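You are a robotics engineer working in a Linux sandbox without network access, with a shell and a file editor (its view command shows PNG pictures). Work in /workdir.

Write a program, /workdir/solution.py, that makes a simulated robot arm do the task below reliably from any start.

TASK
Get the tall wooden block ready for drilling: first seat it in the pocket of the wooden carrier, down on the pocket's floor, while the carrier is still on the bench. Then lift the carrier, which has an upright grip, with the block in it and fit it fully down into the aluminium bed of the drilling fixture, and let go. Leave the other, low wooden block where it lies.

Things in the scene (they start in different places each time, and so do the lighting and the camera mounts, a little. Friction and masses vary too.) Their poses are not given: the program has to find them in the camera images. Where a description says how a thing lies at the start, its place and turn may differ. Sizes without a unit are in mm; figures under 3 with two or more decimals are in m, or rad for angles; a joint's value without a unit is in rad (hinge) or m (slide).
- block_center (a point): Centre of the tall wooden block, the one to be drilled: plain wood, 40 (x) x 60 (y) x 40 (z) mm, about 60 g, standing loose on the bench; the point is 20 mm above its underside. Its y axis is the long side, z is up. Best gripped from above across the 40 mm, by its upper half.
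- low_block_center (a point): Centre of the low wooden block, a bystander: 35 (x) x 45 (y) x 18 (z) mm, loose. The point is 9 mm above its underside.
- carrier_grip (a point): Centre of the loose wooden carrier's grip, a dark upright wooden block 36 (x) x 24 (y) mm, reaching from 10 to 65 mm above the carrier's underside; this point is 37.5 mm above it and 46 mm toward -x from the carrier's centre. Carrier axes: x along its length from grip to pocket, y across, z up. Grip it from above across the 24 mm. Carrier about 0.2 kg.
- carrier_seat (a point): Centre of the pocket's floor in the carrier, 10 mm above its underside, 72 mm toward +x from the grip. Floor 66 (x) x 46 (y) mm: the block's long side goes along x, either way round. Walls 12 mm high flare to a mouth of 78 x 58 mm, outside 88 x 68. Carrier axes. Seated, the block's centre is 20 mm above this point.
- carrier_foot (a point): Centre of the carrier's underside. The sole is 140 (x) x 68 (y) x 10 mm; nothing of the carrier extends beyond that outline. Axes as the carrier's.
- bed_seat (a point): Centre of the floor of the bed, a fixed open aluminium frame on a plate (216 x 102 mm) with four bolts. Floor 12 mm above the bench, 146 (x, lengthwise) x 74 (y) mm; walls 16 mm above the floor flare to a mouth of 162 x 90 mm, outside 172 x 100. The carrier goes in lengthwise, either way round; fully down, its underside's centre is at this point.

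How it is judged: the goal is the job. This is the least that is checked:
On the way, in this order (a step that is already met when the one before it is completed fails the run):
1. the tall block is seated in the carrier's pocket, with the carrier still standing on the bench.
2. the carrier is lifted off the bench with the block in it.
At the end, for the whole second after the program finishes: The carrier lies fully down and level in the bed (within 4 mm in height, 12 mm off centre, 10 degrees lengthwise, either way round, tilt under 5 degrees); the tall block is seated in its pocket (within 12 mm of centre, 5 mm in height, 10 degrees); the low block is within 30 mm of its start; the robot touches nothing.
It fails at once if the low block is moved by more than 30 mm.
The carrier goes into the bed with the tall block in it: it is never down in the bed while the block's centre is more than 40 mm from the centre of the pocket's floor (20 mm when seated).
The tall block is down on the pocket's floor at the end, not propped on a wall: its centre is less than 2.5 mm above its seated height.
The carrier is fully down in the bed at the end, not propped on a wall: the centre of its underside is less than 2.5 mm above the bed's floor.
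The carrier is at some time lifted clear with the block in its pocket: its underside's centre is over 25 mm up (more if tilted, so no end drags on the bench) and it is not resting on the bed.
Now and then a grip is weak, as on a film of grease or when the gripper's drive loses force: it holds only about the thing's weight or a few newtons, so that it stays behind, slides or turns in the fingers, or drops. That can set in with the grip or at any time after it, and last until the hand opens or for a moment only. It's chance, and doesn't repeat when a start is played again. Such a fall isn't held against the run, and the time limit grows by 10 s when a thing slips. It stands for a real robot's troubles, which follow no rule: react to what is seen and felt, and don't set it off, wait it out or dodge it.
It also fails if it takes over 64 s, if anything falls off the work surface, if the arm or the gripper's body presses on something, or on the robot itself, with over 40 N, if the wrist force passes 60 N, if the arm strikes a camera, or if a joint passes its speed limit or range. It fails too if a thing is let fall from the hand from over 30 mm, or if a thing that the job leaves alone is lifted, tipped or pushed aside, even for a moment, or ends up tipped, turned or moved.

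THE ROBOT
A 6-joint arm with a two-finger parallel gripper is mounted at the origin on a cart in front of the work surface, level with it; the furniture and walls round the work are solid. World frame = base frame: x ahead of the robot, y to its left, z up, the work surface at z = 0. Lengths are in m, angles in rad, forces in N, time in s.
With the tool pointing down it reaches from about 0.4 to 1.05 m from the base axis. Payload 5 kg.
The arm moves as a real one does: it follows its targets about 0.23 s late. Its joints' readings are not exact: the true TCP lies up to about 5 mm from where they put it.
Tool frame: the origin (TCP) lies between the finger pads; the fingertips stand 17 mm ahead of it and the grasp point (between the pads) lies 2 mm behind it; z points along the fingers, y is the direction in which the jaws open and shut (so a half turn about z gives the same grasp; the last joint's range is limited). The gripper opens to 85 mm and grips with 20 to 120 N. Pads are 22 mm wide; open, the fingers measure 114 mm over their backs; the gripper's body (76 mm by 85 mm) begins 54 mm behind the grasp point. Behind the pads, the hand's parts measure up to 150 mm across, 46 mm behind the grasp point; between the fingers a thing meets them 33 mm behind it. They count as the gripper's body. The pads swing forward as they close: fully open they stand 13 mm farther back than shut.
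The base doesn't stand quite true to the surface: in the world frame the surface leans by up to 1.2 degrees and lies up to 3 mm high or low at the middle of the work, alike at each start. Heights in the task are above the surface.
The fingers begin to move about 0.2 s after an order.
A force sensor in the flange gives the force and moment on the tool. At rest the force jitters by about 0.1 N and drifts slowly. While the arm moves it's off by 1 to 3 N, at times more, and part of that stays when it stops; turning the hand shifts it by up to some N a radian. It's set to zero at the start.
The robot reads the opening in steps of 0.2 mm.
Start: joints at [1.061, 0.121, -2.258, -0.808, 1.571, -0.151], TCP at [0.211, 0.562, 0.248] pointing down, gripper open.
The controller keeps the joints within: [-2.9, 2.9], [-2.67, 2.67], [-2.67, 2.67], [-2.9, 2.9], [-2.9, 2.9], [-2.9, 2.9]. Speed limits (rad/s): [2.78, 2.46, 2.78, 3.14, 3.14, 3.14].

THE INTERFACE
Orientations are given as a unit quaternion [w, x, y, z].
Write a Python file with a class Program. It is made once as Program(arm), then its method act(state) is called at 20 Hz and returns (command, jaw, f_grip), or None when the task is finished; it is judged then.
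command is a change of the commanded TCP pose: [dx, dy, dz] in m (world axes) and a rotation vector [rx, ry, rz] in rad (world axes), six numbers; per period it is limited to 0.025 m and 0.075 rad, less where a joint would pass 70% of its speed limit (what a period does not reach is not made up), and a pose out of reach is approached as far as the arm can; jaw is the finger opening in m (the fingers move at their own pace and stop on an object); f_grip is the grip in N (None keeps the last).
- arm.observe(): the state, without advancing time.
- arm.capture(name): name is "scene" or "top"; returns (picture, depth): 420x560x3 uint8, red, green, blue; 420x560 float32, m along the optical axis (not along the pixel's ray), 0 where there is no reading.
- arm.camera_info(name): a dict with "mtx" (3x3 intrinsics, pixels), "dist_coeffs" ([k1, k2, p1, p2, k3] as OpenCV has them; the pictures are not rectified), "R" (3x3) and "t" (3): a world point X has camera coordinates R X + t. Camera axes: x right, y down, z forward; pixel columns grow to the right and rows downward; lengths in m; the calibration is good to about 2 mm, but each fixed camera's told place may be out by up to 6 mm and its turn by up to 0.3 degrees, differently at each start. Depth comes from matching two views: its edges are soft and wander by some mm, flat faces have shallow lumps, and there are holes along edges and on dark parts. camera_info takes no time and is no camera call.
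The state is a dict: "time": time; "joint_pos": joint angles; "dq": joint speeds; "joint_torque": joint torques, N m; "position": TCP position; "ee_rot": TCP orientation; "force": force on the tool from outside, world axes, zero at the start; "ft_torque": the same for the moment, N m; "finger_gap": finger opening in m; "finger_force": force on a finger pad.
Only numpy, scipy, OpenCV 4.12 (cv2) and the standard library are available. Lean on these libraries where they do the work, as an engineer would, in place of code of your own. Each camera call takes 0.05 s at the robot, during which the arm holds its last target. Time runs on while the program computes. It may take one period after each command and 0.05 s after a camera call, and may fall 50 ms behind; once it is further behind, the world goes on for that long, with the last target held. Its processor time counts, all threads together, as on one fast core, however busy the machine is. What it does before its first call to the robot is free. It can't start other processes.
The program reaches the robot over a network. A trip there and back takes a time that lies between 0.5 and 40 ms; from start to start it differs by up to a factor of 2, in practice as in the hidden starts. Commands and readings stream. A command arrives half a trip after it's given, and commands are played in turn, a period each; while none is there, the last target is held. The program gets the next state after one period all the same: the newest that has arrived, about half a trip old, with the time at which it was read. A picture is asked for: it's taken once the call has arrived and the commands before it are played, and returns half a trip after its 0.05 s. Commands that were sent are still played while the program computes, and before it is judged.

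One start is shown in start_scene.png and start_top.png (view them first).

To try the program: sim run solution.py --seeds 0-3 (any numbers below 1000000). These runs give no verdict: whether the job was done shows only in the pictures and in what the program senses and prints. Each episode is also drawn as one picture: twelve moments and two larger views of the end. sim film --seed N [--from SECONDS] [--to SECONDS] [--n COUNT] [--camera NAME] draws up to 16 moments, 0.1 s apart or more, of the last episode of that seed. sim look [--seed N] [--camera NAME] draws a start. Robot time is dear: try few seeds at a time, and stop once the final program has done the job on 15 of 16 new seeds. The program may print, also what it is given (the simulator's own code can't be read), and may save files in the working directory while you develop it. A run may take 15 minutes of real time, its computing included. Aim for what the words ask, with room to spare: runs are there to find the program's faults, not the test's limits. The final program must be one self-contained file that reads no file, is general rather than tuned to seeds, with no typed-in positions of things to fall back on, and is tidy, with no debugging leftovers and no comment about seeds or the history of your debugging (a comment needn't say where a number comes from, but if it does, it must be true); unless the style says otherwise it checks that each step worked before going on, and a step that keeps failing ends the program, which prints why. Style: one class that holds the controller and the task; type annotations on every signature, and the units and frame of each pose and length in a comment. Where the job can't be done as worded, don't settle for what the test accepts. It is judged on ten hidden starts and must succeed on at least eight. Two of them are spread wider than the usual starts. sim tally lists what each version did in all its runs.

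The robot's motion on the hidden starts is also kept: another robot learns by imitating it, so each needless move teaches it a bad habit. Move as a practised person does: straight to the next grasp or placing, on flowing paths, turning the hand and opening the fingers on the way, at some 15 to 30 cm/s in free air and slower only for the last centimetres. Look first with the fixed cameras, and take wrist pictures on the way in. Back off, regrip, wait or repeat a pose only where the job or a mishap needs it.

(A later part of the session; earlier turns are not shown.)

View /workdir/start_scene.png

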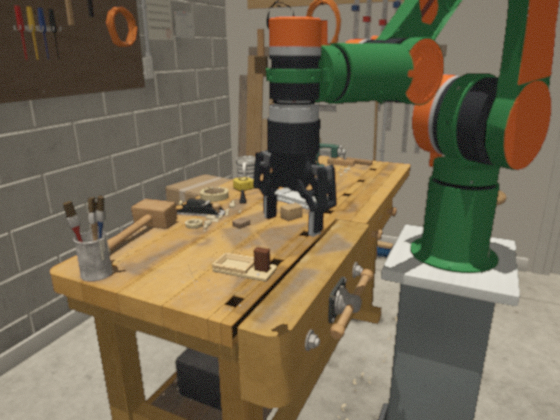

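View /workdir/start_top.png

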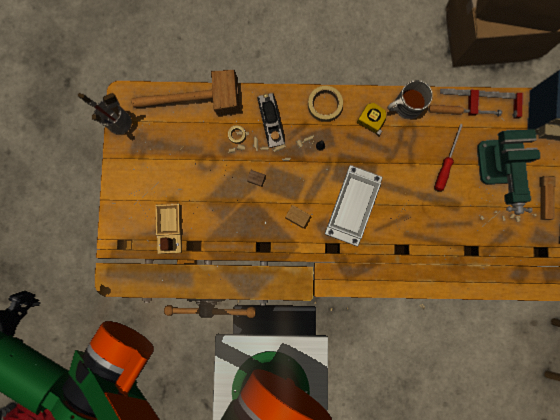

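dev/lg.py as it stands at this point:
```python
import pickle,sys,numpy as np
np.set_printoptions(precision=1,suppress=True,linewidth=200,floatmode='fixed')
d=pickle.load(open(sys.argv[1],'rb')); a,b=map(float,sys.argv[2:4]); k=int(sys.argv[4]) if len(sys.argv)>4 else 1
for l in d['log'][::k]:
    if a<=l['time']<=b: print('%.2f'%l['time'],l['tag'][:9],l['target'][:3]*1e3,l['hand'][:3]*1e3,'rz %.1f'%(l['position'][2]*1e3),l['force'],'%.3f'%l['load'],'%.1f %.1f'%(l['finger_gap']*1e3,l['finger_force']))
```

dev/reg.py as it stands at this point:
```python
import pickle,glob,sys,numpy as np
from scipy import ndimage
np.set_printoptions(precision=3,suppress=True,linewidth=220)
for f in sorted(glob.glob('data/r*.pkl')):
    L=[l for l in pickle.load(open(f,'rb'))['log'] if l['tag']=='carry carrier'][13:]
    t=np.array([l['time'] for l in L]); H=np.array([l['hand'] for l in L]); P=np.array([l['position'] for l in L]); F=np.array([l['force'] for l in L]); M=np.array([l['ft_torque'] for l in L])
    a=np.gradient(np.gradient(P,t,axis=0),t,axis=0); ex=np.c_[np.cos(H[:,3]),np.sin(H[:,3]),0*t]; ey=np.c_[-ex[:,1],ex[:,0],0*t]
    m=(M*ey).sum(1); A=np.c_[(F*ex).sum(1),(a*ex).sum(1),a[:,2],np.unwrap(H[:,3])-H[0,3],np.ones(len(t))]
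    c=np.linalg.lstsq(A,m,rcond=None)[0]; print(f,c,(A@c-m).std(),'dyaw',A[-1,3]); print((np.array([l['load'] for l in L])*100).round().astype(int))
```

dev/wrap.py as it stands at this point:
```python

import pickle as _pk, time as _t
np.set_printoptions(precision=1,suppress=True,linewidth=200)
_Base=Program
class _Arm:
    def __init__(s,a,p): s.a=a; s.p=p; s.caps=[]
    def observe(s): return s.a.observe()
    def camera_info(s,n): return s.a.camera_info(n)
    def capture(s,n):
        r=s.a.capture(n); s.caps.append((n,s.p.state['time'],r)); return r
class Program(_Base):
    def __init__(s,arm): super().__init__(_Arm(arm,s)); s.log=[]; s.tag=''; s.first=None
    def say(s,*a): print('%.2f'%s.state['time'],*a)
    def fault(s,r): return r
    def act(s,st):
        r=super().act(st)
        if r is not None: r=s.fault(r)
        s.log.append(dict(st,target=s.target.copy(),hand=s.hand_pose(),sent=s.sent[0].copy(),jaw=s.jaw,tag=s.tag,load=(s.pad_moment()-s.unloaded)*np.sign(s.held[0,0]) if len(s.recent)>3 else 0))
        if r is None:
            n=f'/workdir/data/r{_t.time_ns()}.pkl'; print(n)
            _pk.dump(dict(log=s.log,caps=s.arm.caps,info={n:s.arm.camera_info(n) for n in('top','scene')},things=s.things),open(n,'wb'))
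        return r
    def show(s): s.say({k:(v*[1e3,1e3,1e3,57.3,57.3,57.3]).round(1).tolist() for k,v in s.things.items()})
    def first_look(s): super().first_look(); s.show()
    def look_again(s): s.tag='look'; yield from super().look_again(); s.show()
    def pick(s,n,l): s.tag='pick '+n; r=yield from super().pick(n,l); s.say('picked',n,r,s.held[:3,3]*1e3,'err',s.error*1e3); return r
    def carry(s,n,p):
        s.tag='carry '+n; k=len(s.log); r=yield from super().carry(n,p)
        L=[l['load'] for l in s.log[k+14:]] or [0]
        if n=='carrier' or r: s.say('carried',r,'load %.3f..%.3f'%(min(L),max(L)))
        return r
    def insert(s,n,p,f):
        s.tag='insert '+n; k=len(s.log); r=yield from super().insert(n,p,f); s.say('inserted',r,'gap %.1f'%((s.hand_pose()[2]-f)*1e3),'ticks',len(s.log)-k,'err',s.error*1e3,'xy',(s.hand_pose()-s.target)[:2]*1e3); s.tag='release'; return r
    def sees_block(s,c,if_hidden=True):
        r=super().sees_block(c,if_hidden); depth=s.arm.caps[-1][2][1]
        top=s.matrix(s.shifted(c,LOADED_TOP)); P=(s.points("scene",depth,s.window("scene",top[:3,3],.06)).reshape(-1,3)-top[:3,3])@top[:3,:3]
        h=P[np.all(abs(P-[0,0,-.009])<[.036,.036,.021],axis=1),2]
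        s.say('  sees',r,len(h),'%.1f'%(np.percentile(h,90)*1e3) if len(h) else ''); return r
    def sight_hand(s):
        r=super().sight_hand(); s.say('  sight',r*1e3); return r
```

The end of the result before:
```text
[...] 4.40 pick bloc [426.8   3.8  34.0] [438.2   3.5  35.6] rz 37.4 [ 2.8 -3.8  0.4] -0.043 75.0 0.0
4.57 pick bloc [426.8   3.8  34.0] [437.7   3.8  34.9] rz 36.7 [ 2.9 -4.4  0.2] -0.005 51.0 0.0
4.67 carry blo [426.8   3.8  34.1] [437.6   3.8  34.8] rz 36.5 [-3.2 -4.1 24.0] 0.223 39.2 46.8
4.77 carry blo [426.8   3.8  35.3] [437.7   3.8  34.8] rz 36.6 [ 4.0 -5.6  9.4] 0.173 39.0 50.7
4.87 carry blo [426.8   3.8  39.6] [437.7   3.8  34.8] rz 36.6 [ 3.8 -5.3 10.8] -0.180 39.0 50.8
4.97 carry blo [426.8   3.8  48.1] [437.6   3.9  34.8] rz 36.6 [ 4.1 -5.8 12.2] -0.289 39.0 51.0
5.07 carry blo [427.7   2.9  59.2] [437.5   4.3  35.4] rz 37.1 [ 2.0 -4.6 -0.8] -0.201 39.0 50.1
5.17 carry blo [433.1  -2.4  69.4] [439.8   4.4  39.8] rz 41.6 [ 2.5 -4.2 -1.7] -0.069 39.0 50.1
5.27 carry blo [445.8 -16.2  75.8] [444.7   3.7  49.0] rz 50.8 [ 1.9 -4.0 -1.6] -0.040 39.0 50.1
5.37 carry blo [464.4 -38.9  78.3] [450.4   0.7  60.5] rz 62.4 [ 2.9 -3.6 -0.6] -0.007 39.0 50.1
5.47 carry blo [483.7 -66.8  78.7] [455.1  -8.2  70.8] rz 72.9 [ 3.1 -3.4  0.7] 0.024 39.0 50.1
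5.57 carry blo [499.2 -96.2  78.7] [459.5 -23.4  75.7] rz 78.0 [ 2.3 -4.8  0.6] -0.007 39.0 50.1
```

```bash
cd /workdir; cat > dev/fir.py <<'E'
import pickle,glob,numpy as np
from scipy import optimize
np.set_printoptions(precision=2,suppress=True,linewidth=220)
for f in sorted(glob.glob('data/r*.pkl'))[4:]:
    L=pickle.load(open(f,'rb'))['log']; t=np.array([l['time'] for l in L]); c=np.array([l['sent'] for l in L]); p=np.array([l['position'] for l in L])
    dc=np.diff(c,axis=0); dp=np.diff(p,axis=0)
    idx=[i for i in range(16,len(dc)) if abs(t[i+1]-t[i-15]-.8)<.02]
    A=np.concatenate([np.stack([dc[i-k] for k in range(0,14)],1) for i in idx]); b=np.concatenate([dp[i] for i in idx])
    print(optimize.nnls(A,b)[0], 'min finger force', [round(min([l['finger_force'] for l in L if l['tag'][-4:]==n and l['tag'][:4] in('carr','inse')][2:]),1) for n in('lock','rier')])
E
python3 dev/fir.py
python3 - <<'E'
w=open('dev/wrap.py').read()
w=w.replace("        if r is None:\n            n=","        if r is None or np.linalg.norm(st['force'])>42:\n            n=")
open('dev/wrap.py','w').write(w)
E
cat solution.py dev/wrap.py > dev/run.py; sim run dev/run.py --seeds 7
```

```text
[0.   0.   0.   0.09 0.21 0.24 0.21 0.18 0.04 0.   0.   0.   0.   0.02] min finger force [49.8, 78.1]
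[0.   0.   0.01 0.13 0.2  0.2  0.18 0.17 0.1  0.   0.   0.   0.   0.01] min finger force [49.8, 78.2]
[0.   0.   0.01 0.11 0.19 0.21 0.2  0.17 0.09 0.01 0.   0.   0.   0.01] min finger force [4.4, 78.1]
[0.   0.   0.02 0.12 0.21 0.19 0.19 0.18 0.07 0.   0.   0.   0.   0.02] min finger force [49.5, 77.9]
[0.01 0.02 0.   0.04 0.2  0.26 0.22 0.15 0.07 0.   0.   0.   0.   0.03] min finger force [49.9, 78.0]
[0.   0.   0.   0.11 0.22 0.22 0.18 0.16 0.08 0.   0.   0.   0.   0.02] min finger force [49.8, 78.0]
[0.   0.   0.   0.13 0.24 0.2  0.14 0.15 0.12 0.02 0.   0.   0.   0.  ] min finger force [15.6, 77.9]
seed 7: ran (20.82 s, 0.08 s of it while the program computed)
  peaks (forces smoothed over 0.04 s; joint_speed as a share of its limit): {'wrist_N': 30.03, 'joint_speed': 0.23}
  printed:
    0.00 {'bed': [448.6, -266.7, 0.0, 14.8, 0.0, 0.0], 'carrier': [462.9, 168.2, 0.0, 96.2, 0.0, 0.0], 'block': [619.8, -75.7, 0.0, 68.6, 0.0, 0.0]}
    3.95   sight [-0.1 -1.7  4.1]
    4.97   sight [-0.5  0.3 -1.6]
    5.02 picked block None [ -0.2   0.  -34.9] err [-0.6 -1.4  3.3]
    8.33   sight [ 0.5  0.3 -1.2]
    10.18 inserted None gap 1.1 ticks 37 err [-0.  -1.1  3.3] xy [0.1 0.1]
    11.94   sight [-0.1  0.1 -2.3]
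    12.09   sees True 373 -0.8
    12.09 picked carrier None [ 45.4   0.  -47.4] err [-0.2 -1.   2.1]
    14.86 carried None load 0.105..0.130
    14.93   sight [-0.4 -0.2 -1.6]
    14.93   sees True 155 -7.3
    17.89 inserted None gap 0.7 ticks 58 err [-0.5 -1.1  2.1] xy [-0.6  0.8]
    19.19   sees True 169 -3.5
    Done after 19.5 s.
    /workdir/data/r1799217269596766874.pkl
seed 7 drawn, picture: /workdir/pics/film_23_7.png
1 run
```

```bash
cd /workdir; python3 dev/lg.py data/r1799217269596766874.pkl 11.8 12.8; echo; python3 dev/lg.py data/r1799217269596766874.pkl 15 18.1
cat > dev/pic.py <<'E'
import pickle,sys,cv2,numpy as np
d=pickle.load(open(sys.argv[1],'rb')); a,b=map(float,sys.argv[2:4]); T=[]
t=np.array([l['time'] for l in d['log']]); last=None
for n,tt,(im,dep) in d['caps']:
    if a<=tt<=b and (n,tt)!=last:
        last=(n,tt); p=d['log'][min(np.searchsorted(t,tt),len(t)-1)]['position']; i=d['info'][n]
        u,v=cv2.projectPoints(p[None],cv2.Rodrigues(i['R'])[0],i['t'],i['mtx'],i['dist_coeffs'])[0].ravel()
        x=cv2.resize(cv2.getRectSubPix(im[...,::-1].copy(),(100,100),(int(u)+.5,int(v)+.5)),None,fx=5,fy=5,interpolation=cv2.INTER_CUBIC); cv2.putText(x,'%s %.1f'%(n,tt),(5,20),0,.7,(255,255,255),2); T.append(x)
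T+=[T[0]*0]*(-len(T)%3); cv2.imwrite('dev/a.png',np.vstack([np.hstack(T[i:i+3]) for i in range(0,len(T),3)]))
E
python3 dev/pic.py data/r1799217269596766874.pkl 11 20
```

View /workdir/dev/a.png

```text
11.83 pick carr [467.8 122.5  48.0] [467.8 123.6  48.2] rz 46.9 [-0.3  1.0 -0.2] -0.014 57.5 0.0
11.88 pick carr [467.7 122.6  46.9] [467.7 123.4  47.0] rz 46.9 [-1.1  1.3 -0.1] -0.000 50.0 0.0
11.99 pick carr [467.7 122.6  46.9] [467.7 123.2  47.0] rz 46.9 [-0.2  1.2 -0.3] 0.001 33.5 0.0
12.04 pick carr [467.7 122.6  46.9] [467.6 123.1  47.0] rz 46.9 [-0.9  1.1 -0.9] 0.001 26.0 0.0
12.09 carry car [467.7 122.6  46.9] [467.9 123.0  47.4] rz 47.2 [-5.3  0.2 10.4] -0.022 23.0 77.5
12.21 carry car [467.7 122.6  47.3] [468.0 123.0  47.5] rz 47.3 [-1.1  1.5  2.0] -0.072 23.0 78.0
12.26 carry car [467.7 122.6  48.1] [468.0 123.0  47.5] rz 47.3 [-0.8  1.8  2.2] -0.135 23.0 78.0
12.31 carry car [467.7 122.6  49.8] [468.0 122.9  47.4] rz 47.3 [0.0 2.5 5.0] -0.218 23.0 78.1
12.36 carry car [467.7 122.6  52.4] [468.0 122.9  47.4] rz 47.3 [0.5 2.4 4.6] -0.291 23.0 78.3
12.41 carry car [467.7 122.6  56.1] [467.9 122.9  47.5] rz 47.3 [0.9 1.3 1.6] -0.264 23.0 78.0
12.46 carry car [467.7 122.6  60.7] [467.6 122.8  47.5] rz 47.3 [-0.5  0.5 -2.4] -0.188 23.0 78.1
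12.51 carry car [467.7 122.6  66.2] [467.0 122.7  47.8] rz 47.7 [-1.0  0.6 -2.9] -0.077 23.0 78.2
12.56 carry car [467.7 122.4  72.1] [466.6 122.6  48.9] rz 48.7 [-0.9  1.3 -3.5] 0.043 23.0 78.2
12.61 carry car [467.7 121.8  78.0] [466.2 122.6  50.9] rz 50.8 [-0.2  1.3 -3.9] 0.092 23.0 78.2
12.66 carry car [467.8 120.1  83.5] [466.1 122.5  54.1] rz 53.9 [-0.5  2.1 -3.4] 0.101 23.0 78.2
12.71 carry car [467.9 116.8  88.1] [466.3 122.5  58.3] rz 58.1 [-1.2  1.6 -2.7] 0.095 23.0 78.4
12.76 carry car [468.0 111.6  91.8] [466.6 122.4  63.3] rz 63.2 [-1.0  1.6 -2.8] 0.092 23.0 78.4

15.04 insert ca [ 404.7 -278.3   80.6] [ 404.3 -276.6   82.2] rz 85.9 [ 0.2 -3.0 -2.6] 0.122 23.0 78.3
15.09 insert ca [ 404.7 -278.3   80.0] [ 404.5 -277.1   82.3] rz 86.0 [ 0.3 -2.9 -1.8] 0.121 23.0 78.3
15.14 insert ca [ 404.7 -278.3   79.4] [ 404.7 -277.5   82.5] rz 86.1 [ 0.3 -2.6 -3.1] 0.116 23.0 78.4
15.19 insert ca [ 404.7 -278.3   78.8] [ 404.9 -277.9   82.6] rz 86.2 [ 0.2 -2.7 -2.5] 0.108 23.0 78.3
15.24 insert ca [ 404.7 -278.3   78.2] [ 405.1 -278.2   82.4] rz 86.1 [ 0.0 -3.0 -2.8] 0.110 23.0 78.3
15.29 insert ca [ 404.7 -278.3   77.6] [ 405.1 -278.3   82.0] rz 85.7 [ 0.6 -3.2 -2.6] 0.111 23.0 78.3
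15.34 insert ca [ 404.7 -278.3   77.0] [ 405.1 -278.3   81.3] rz 85.0 [ 0.2 -3.3 -2.3] 0.111 23.0 78.3
15.39 insert ca [ 404.7 -278.3   76.4] [ 405.0 -278.3   80.4] rz 84.1 [ 0.5 -3.7 -2.0] 0.115 23.0 78.3
15.44 insert ca [ 404.7 -278.3   75.8] [ 404.8 -278.2   79.5] rz 83.2 [ 0.2 -2.8 -2.8] 0.115 23.0 78.3
15.49 insert ca [ 404.7 -278.3   75.2] [ 404.7 -278.1   78.7] rz 82.3 [ 0.0 -2.7 -2.2] 0.121 23.0 78.3
15.54 insert ca [ 404.7 -278.3   74.6] [ 404.6 -278.1   77.9] rz 81.6 [-0.6 -2.7 -2.0] 0.125 23.0 78.4
15.59 insert ca [ 404.7 -278.3   74.0] [ 404.6 -278.1   77.2] rz 80.9 [-0.9 -2.7 -2.0] 0.123 23.0 78.3
15.64 insert ca [ 404.7 -278.3   73.4] [ 404.6 -278.1   76.7] rz 80.4 [-0.1 -3.4 -2.3] 0.121 23.0 78.3
15.69 insert ca [ 404.7 -278.3   72.8] [ 404.6 -278.1   76.2] rz 79.8 [-0.5 -3.2 -2.4] 0.124 23.0 78.3
15.74 insert ca [ 404.7 -278.3   72.2] [ 404.6 -278.2   75.7] rz 79.3 [-0.6 -2.9 -2.2] 0.127 23.0 78.4
15.79 insert ca [ 404.7 -278.3   71.6] [ 404.7 -278.2   75.1] rz 78.8 [ 0.2 -2.7 -2.3] 0.126 23.0 78.3
15.84 insert ca [ 404.7 -278.3   71.0] [ 404.7 -278.3   74.6] rz 78.3 [-0.6 -2.2 -2.0] 0.135 23.0 78.4
15.89 insert ca [ 404.7 -278.3   70.4] [ 404.7 -278.3   74.0] rz 77.7 [-0.5 -2.2 -2.3] 0.130 23.0 78.3
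15.94 insert ca [ 404.7 -278.3   69.8] [ 404.7 -278.3   73.4] rz 77.1 [-0.2 -2.3 -1.9] 0.120 23.0 78.3
15.99 insert ca [ 404.7 -278.3   69.2] [ 404.7 -278.3   72.8] rz 76.4 [-0.0 -2.5 -1.7] 0.120 23.0 78.4
16.04 insert ca [ 404.7 -278.3   68.6] [ 404.7 -278.2   72.1] rz 75.8 [-0.1 -2.7 -1.9] 0.115 23.0 78.3
16.09 insert ca [ 404.7 -278.3   68.0] [ 404.7 -278.2   71.5] rz 75.2 [-0.4 -3.3 -2.0] 0.118 23.0 78.3
16.14 insert ca [ 404.7 -278.3   67.4] [ 404.7 -278.2   70.9] rz 74.6 [-0.7 -2.5 -2.2] 0.128 23.0 78.4
16.19 insert ca [ 404.7 -278.3   66.8] [ 404.7 -278.2   70.3] rz 74.0 [-0.1 -1.8 -2.9] 0.130 23.0 78.3
16.24 insert ca [ 404.7 -278.3   66.2] [ 404.7 -278.2   69.7] rz 73.4 [ 0.0 -3.0 -2.7] 0.128 23.0 78.3
16.29 insert ca [ 404.7 -278.3   65.6] [ 404.7 -278.2   69.1] rz 72.8 [-0.3 -2.1 -2.7] 0.126 23.0 78.4
16.34 insert ca [ 404.7 -278.3   65.0] [ 404.7 -278.2   68.5] rz 72.2 [ 0.1 -3.0 -2.4] 0.119 23.0 78.4
16.39 insert ca [ 404.7 -278.3   64.4] [ 404.7 -278.2   67.9] rz 71.6 [ 0.2 -3.0 -2.1] 0.115 23.0 78.3
16.44 insert ca [ 404.7 -278.3   63.8] [ 404.7 -278.2   67.3] rz 71.0 [ 0.4 -2.8 -2.5] 0.116 23.0 78.4
16.49 insert ca [ 404.7 -278.3   63.2] [ 404.7 -278.2   66.7] rz 70.4 [ 0.1 -3.0 -2.4] 0.113 23.0 78.3
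16.54 insert ca [ 404.7 -278.3   62.6] [ 404.7 -278.2   66.1] rz 69.8 [-0.1 -2.2 -2.5] 0.115 23.0 78.4
16.59 insert ca [ 404.7 -278.3   62.1] [ 404.7 -278.2   65.5] rz 69.2 [-0.3 -2.4 -2.1] 0.124 23.0 78.4
16.64 insert ca [ 404.7 -278.3   61.6] [ 404.7 -278.2   64.9] rz 68.6 [-0.3 -2.5 -2.6] 0.128 23.0 78.3
16.69 insert ca [ 404.7 -278.3   61.2] [ 404.7 -278.2   64.3] rz 68.0 [ 0.3 -2.6 -2.8] 0.130 23.0 78.3
16.74 insert ca [ 404.7 -278.3   60.8] [ 404.7 -278.2   63.7] rz 67.4 [-0.9 -3.0 -1.5] 0.152 23.0 78.4
16.79 insert ca [ 404.7 -278.3   63.5] [ 404.6 -278.3   63.2] rz 66.9 [-6.9 -3.1  3.3] 0.370 23.0 79.2
16.84 insert ca [ 404.7 -278.3   63.5] [ 404.6 -278.3   62.7] rz 66.4 [-13.7  -3.4   8.0] 0.782 23.0 79.9
16.89 insert ca [ 403.2 -278.4   63.5] [ 404.4 -278.3   62.3] rz 66.0 [-15.0  -4.0  11.3] 1.210 23.0 80.5
16.94 insert ca [ 401.7 -278.5   63.5] [ 404.3 -278.3   62.1] rz 65.7 [-13.8  -5.0  11.2] 1.530 23.0 80.4
16.99 insert ca [ 401.7 -278.5   63.5] [ 404.3 -278.5   62.2] rz 65.9 [-11.6  -4.0   8.4] 1.624 23.0 80.0
17.04 insert ca [ 401.7 -278.5   63.5] [ 404.4 -278.7   62.5] rz 66.2 [-5.4 -2.5  2.4] 1.340 23.0 79.2
17.09 insert ca [ 401.7 -278.5   63.5] [ 404.5 -279.0   62.9] rz 66.6 [-0.9  0.7 -2.8] 0.903 23.0 78.4
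17.14 insert ca [ 401.7 -278.5   63.5] [ 404.3 -279.0   63.2] rz 66.9 [ 0.2  0.4 -3.4] 0.509 23.0 78.3
17.19 insert ca [ 401.7 -278.5   63.5] [ 403.8 -279.0   63.4] rz 67.1 [ 0.1 -2.8 -2.7] 0.198 23.0 78.7
17.24 insert ca [ 401.7 -278.5   63.4] [ 403.2 -278.9   63.4] rz 67.1 [ 0.5 -2.6 -2.7] 0.064 23.0 78.6
17.29 insert ca [ 401.7 -278.5   63.1] [ 402.7 -278.7   63.4] rz 67.1 [ 0.6 -3.1 -2.1] 0.065 23.0 78.7
17.34 insert ca [ 401.7 -278.5   62.6] [ 402.4 -278.5   63.4] rz 67.1 [-0.1 -2.9 -2.5] 0.115 23.0 78.7
17.39 insert ca [ 401.7 -278.5   62.2] [ 402.2 -278.5   63.5] rz 67.1 [-0.2 -2.8 -2.6] 0.119 23.0 78.6
17.44 insert ca [ 401.7 -278.5   61.7] [ 402.2 -278.5   63.6] rz 67.2 [-0.0 -3.1 -2.8] 0.120 23.0 78.6
17.49 insert ca [ 401.7 -278.5   61.3] [ 402.2 -278.7   63.8] rz 67.4 [ 0.4 -3.2 -3.1] 0.122 23.0 78.6
17.54 insert ca [ 401.7 -278.5   60.9] [ 402.3 -278.8   63.9] rz 67.5 [ 0.4 -3.1 -2.5] 0.121 23.0 78.6
17.59 insert ca [ 401.7 -278.5   60.4] [ 402.3 -278.8   63.7] rz 67.4 [ 0.2 -2.7 -2.2] 0.118 23.0 78.7
17.64 insert ca [ 401.7 -278.5   60.0] [ 402.1 -278.7   63.3] rz 67.0 [ 1.0 -2.8 -2.4] 0.120 23.0 78.7
17.69 insert ca [ 401.7 -278.5   59.5] [ 401.9 -278.5   62.7] rz 66.3 [ 0.3 -3.1 -2.7] 0.116 23.0 78.7
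17.74 insert ca [ 401.7 -278.5   59.1] [ 401.6 -278.2   61.9] rz 65.6 [ 0.1 -2.9 -3.1] 0.117 23.0 78.7
17.79 insert ca [ 401.7 -278.5   58.7] [ 401.3 -278.0   61.1] rz 64.8 [-0.1 -2.0 -3.2] 0.116 23.0 78.7
17.84 insert ca [ 401.7 -278.5   58.2] [ 401.1 -277.7   60.4] rz 64.0 [ 0.2 -2.1 -3.1] 0.118 23.0 78.6
17.89 release [ 401.7 -278.5   60.4] [ 401.1 -277.8   60.1] rz 63.7 [ 0.7  2.4 18.3] 0.120 23.0 81.5
17.94 release [ 401.7 -278.5   60.4] [ 401.4 -278.1   60.0] rz 63.7 [-2.9  2.0 19.6] 0.291 23.0 81.6
17.99 release [ 401.7 -278.5   60.4] [ 401.6 -278.4   60.0] rz 63.7 [-5.5  1.9 31.1] 0.605 23.0 83.1
18.04 release [ 401.7 -278.5   60.4] [ 401.8 -278.6   60.0] rz 63.7 [-5.9  1.7 31.0] 0.931 23.0 83.1
18.09 release [ 401.7 -278.5   60.4] [ 401.8 -278.6   60.0] rz 63.7 [-4.4  0.4 21.3] 1.196 23.0 82.1
```

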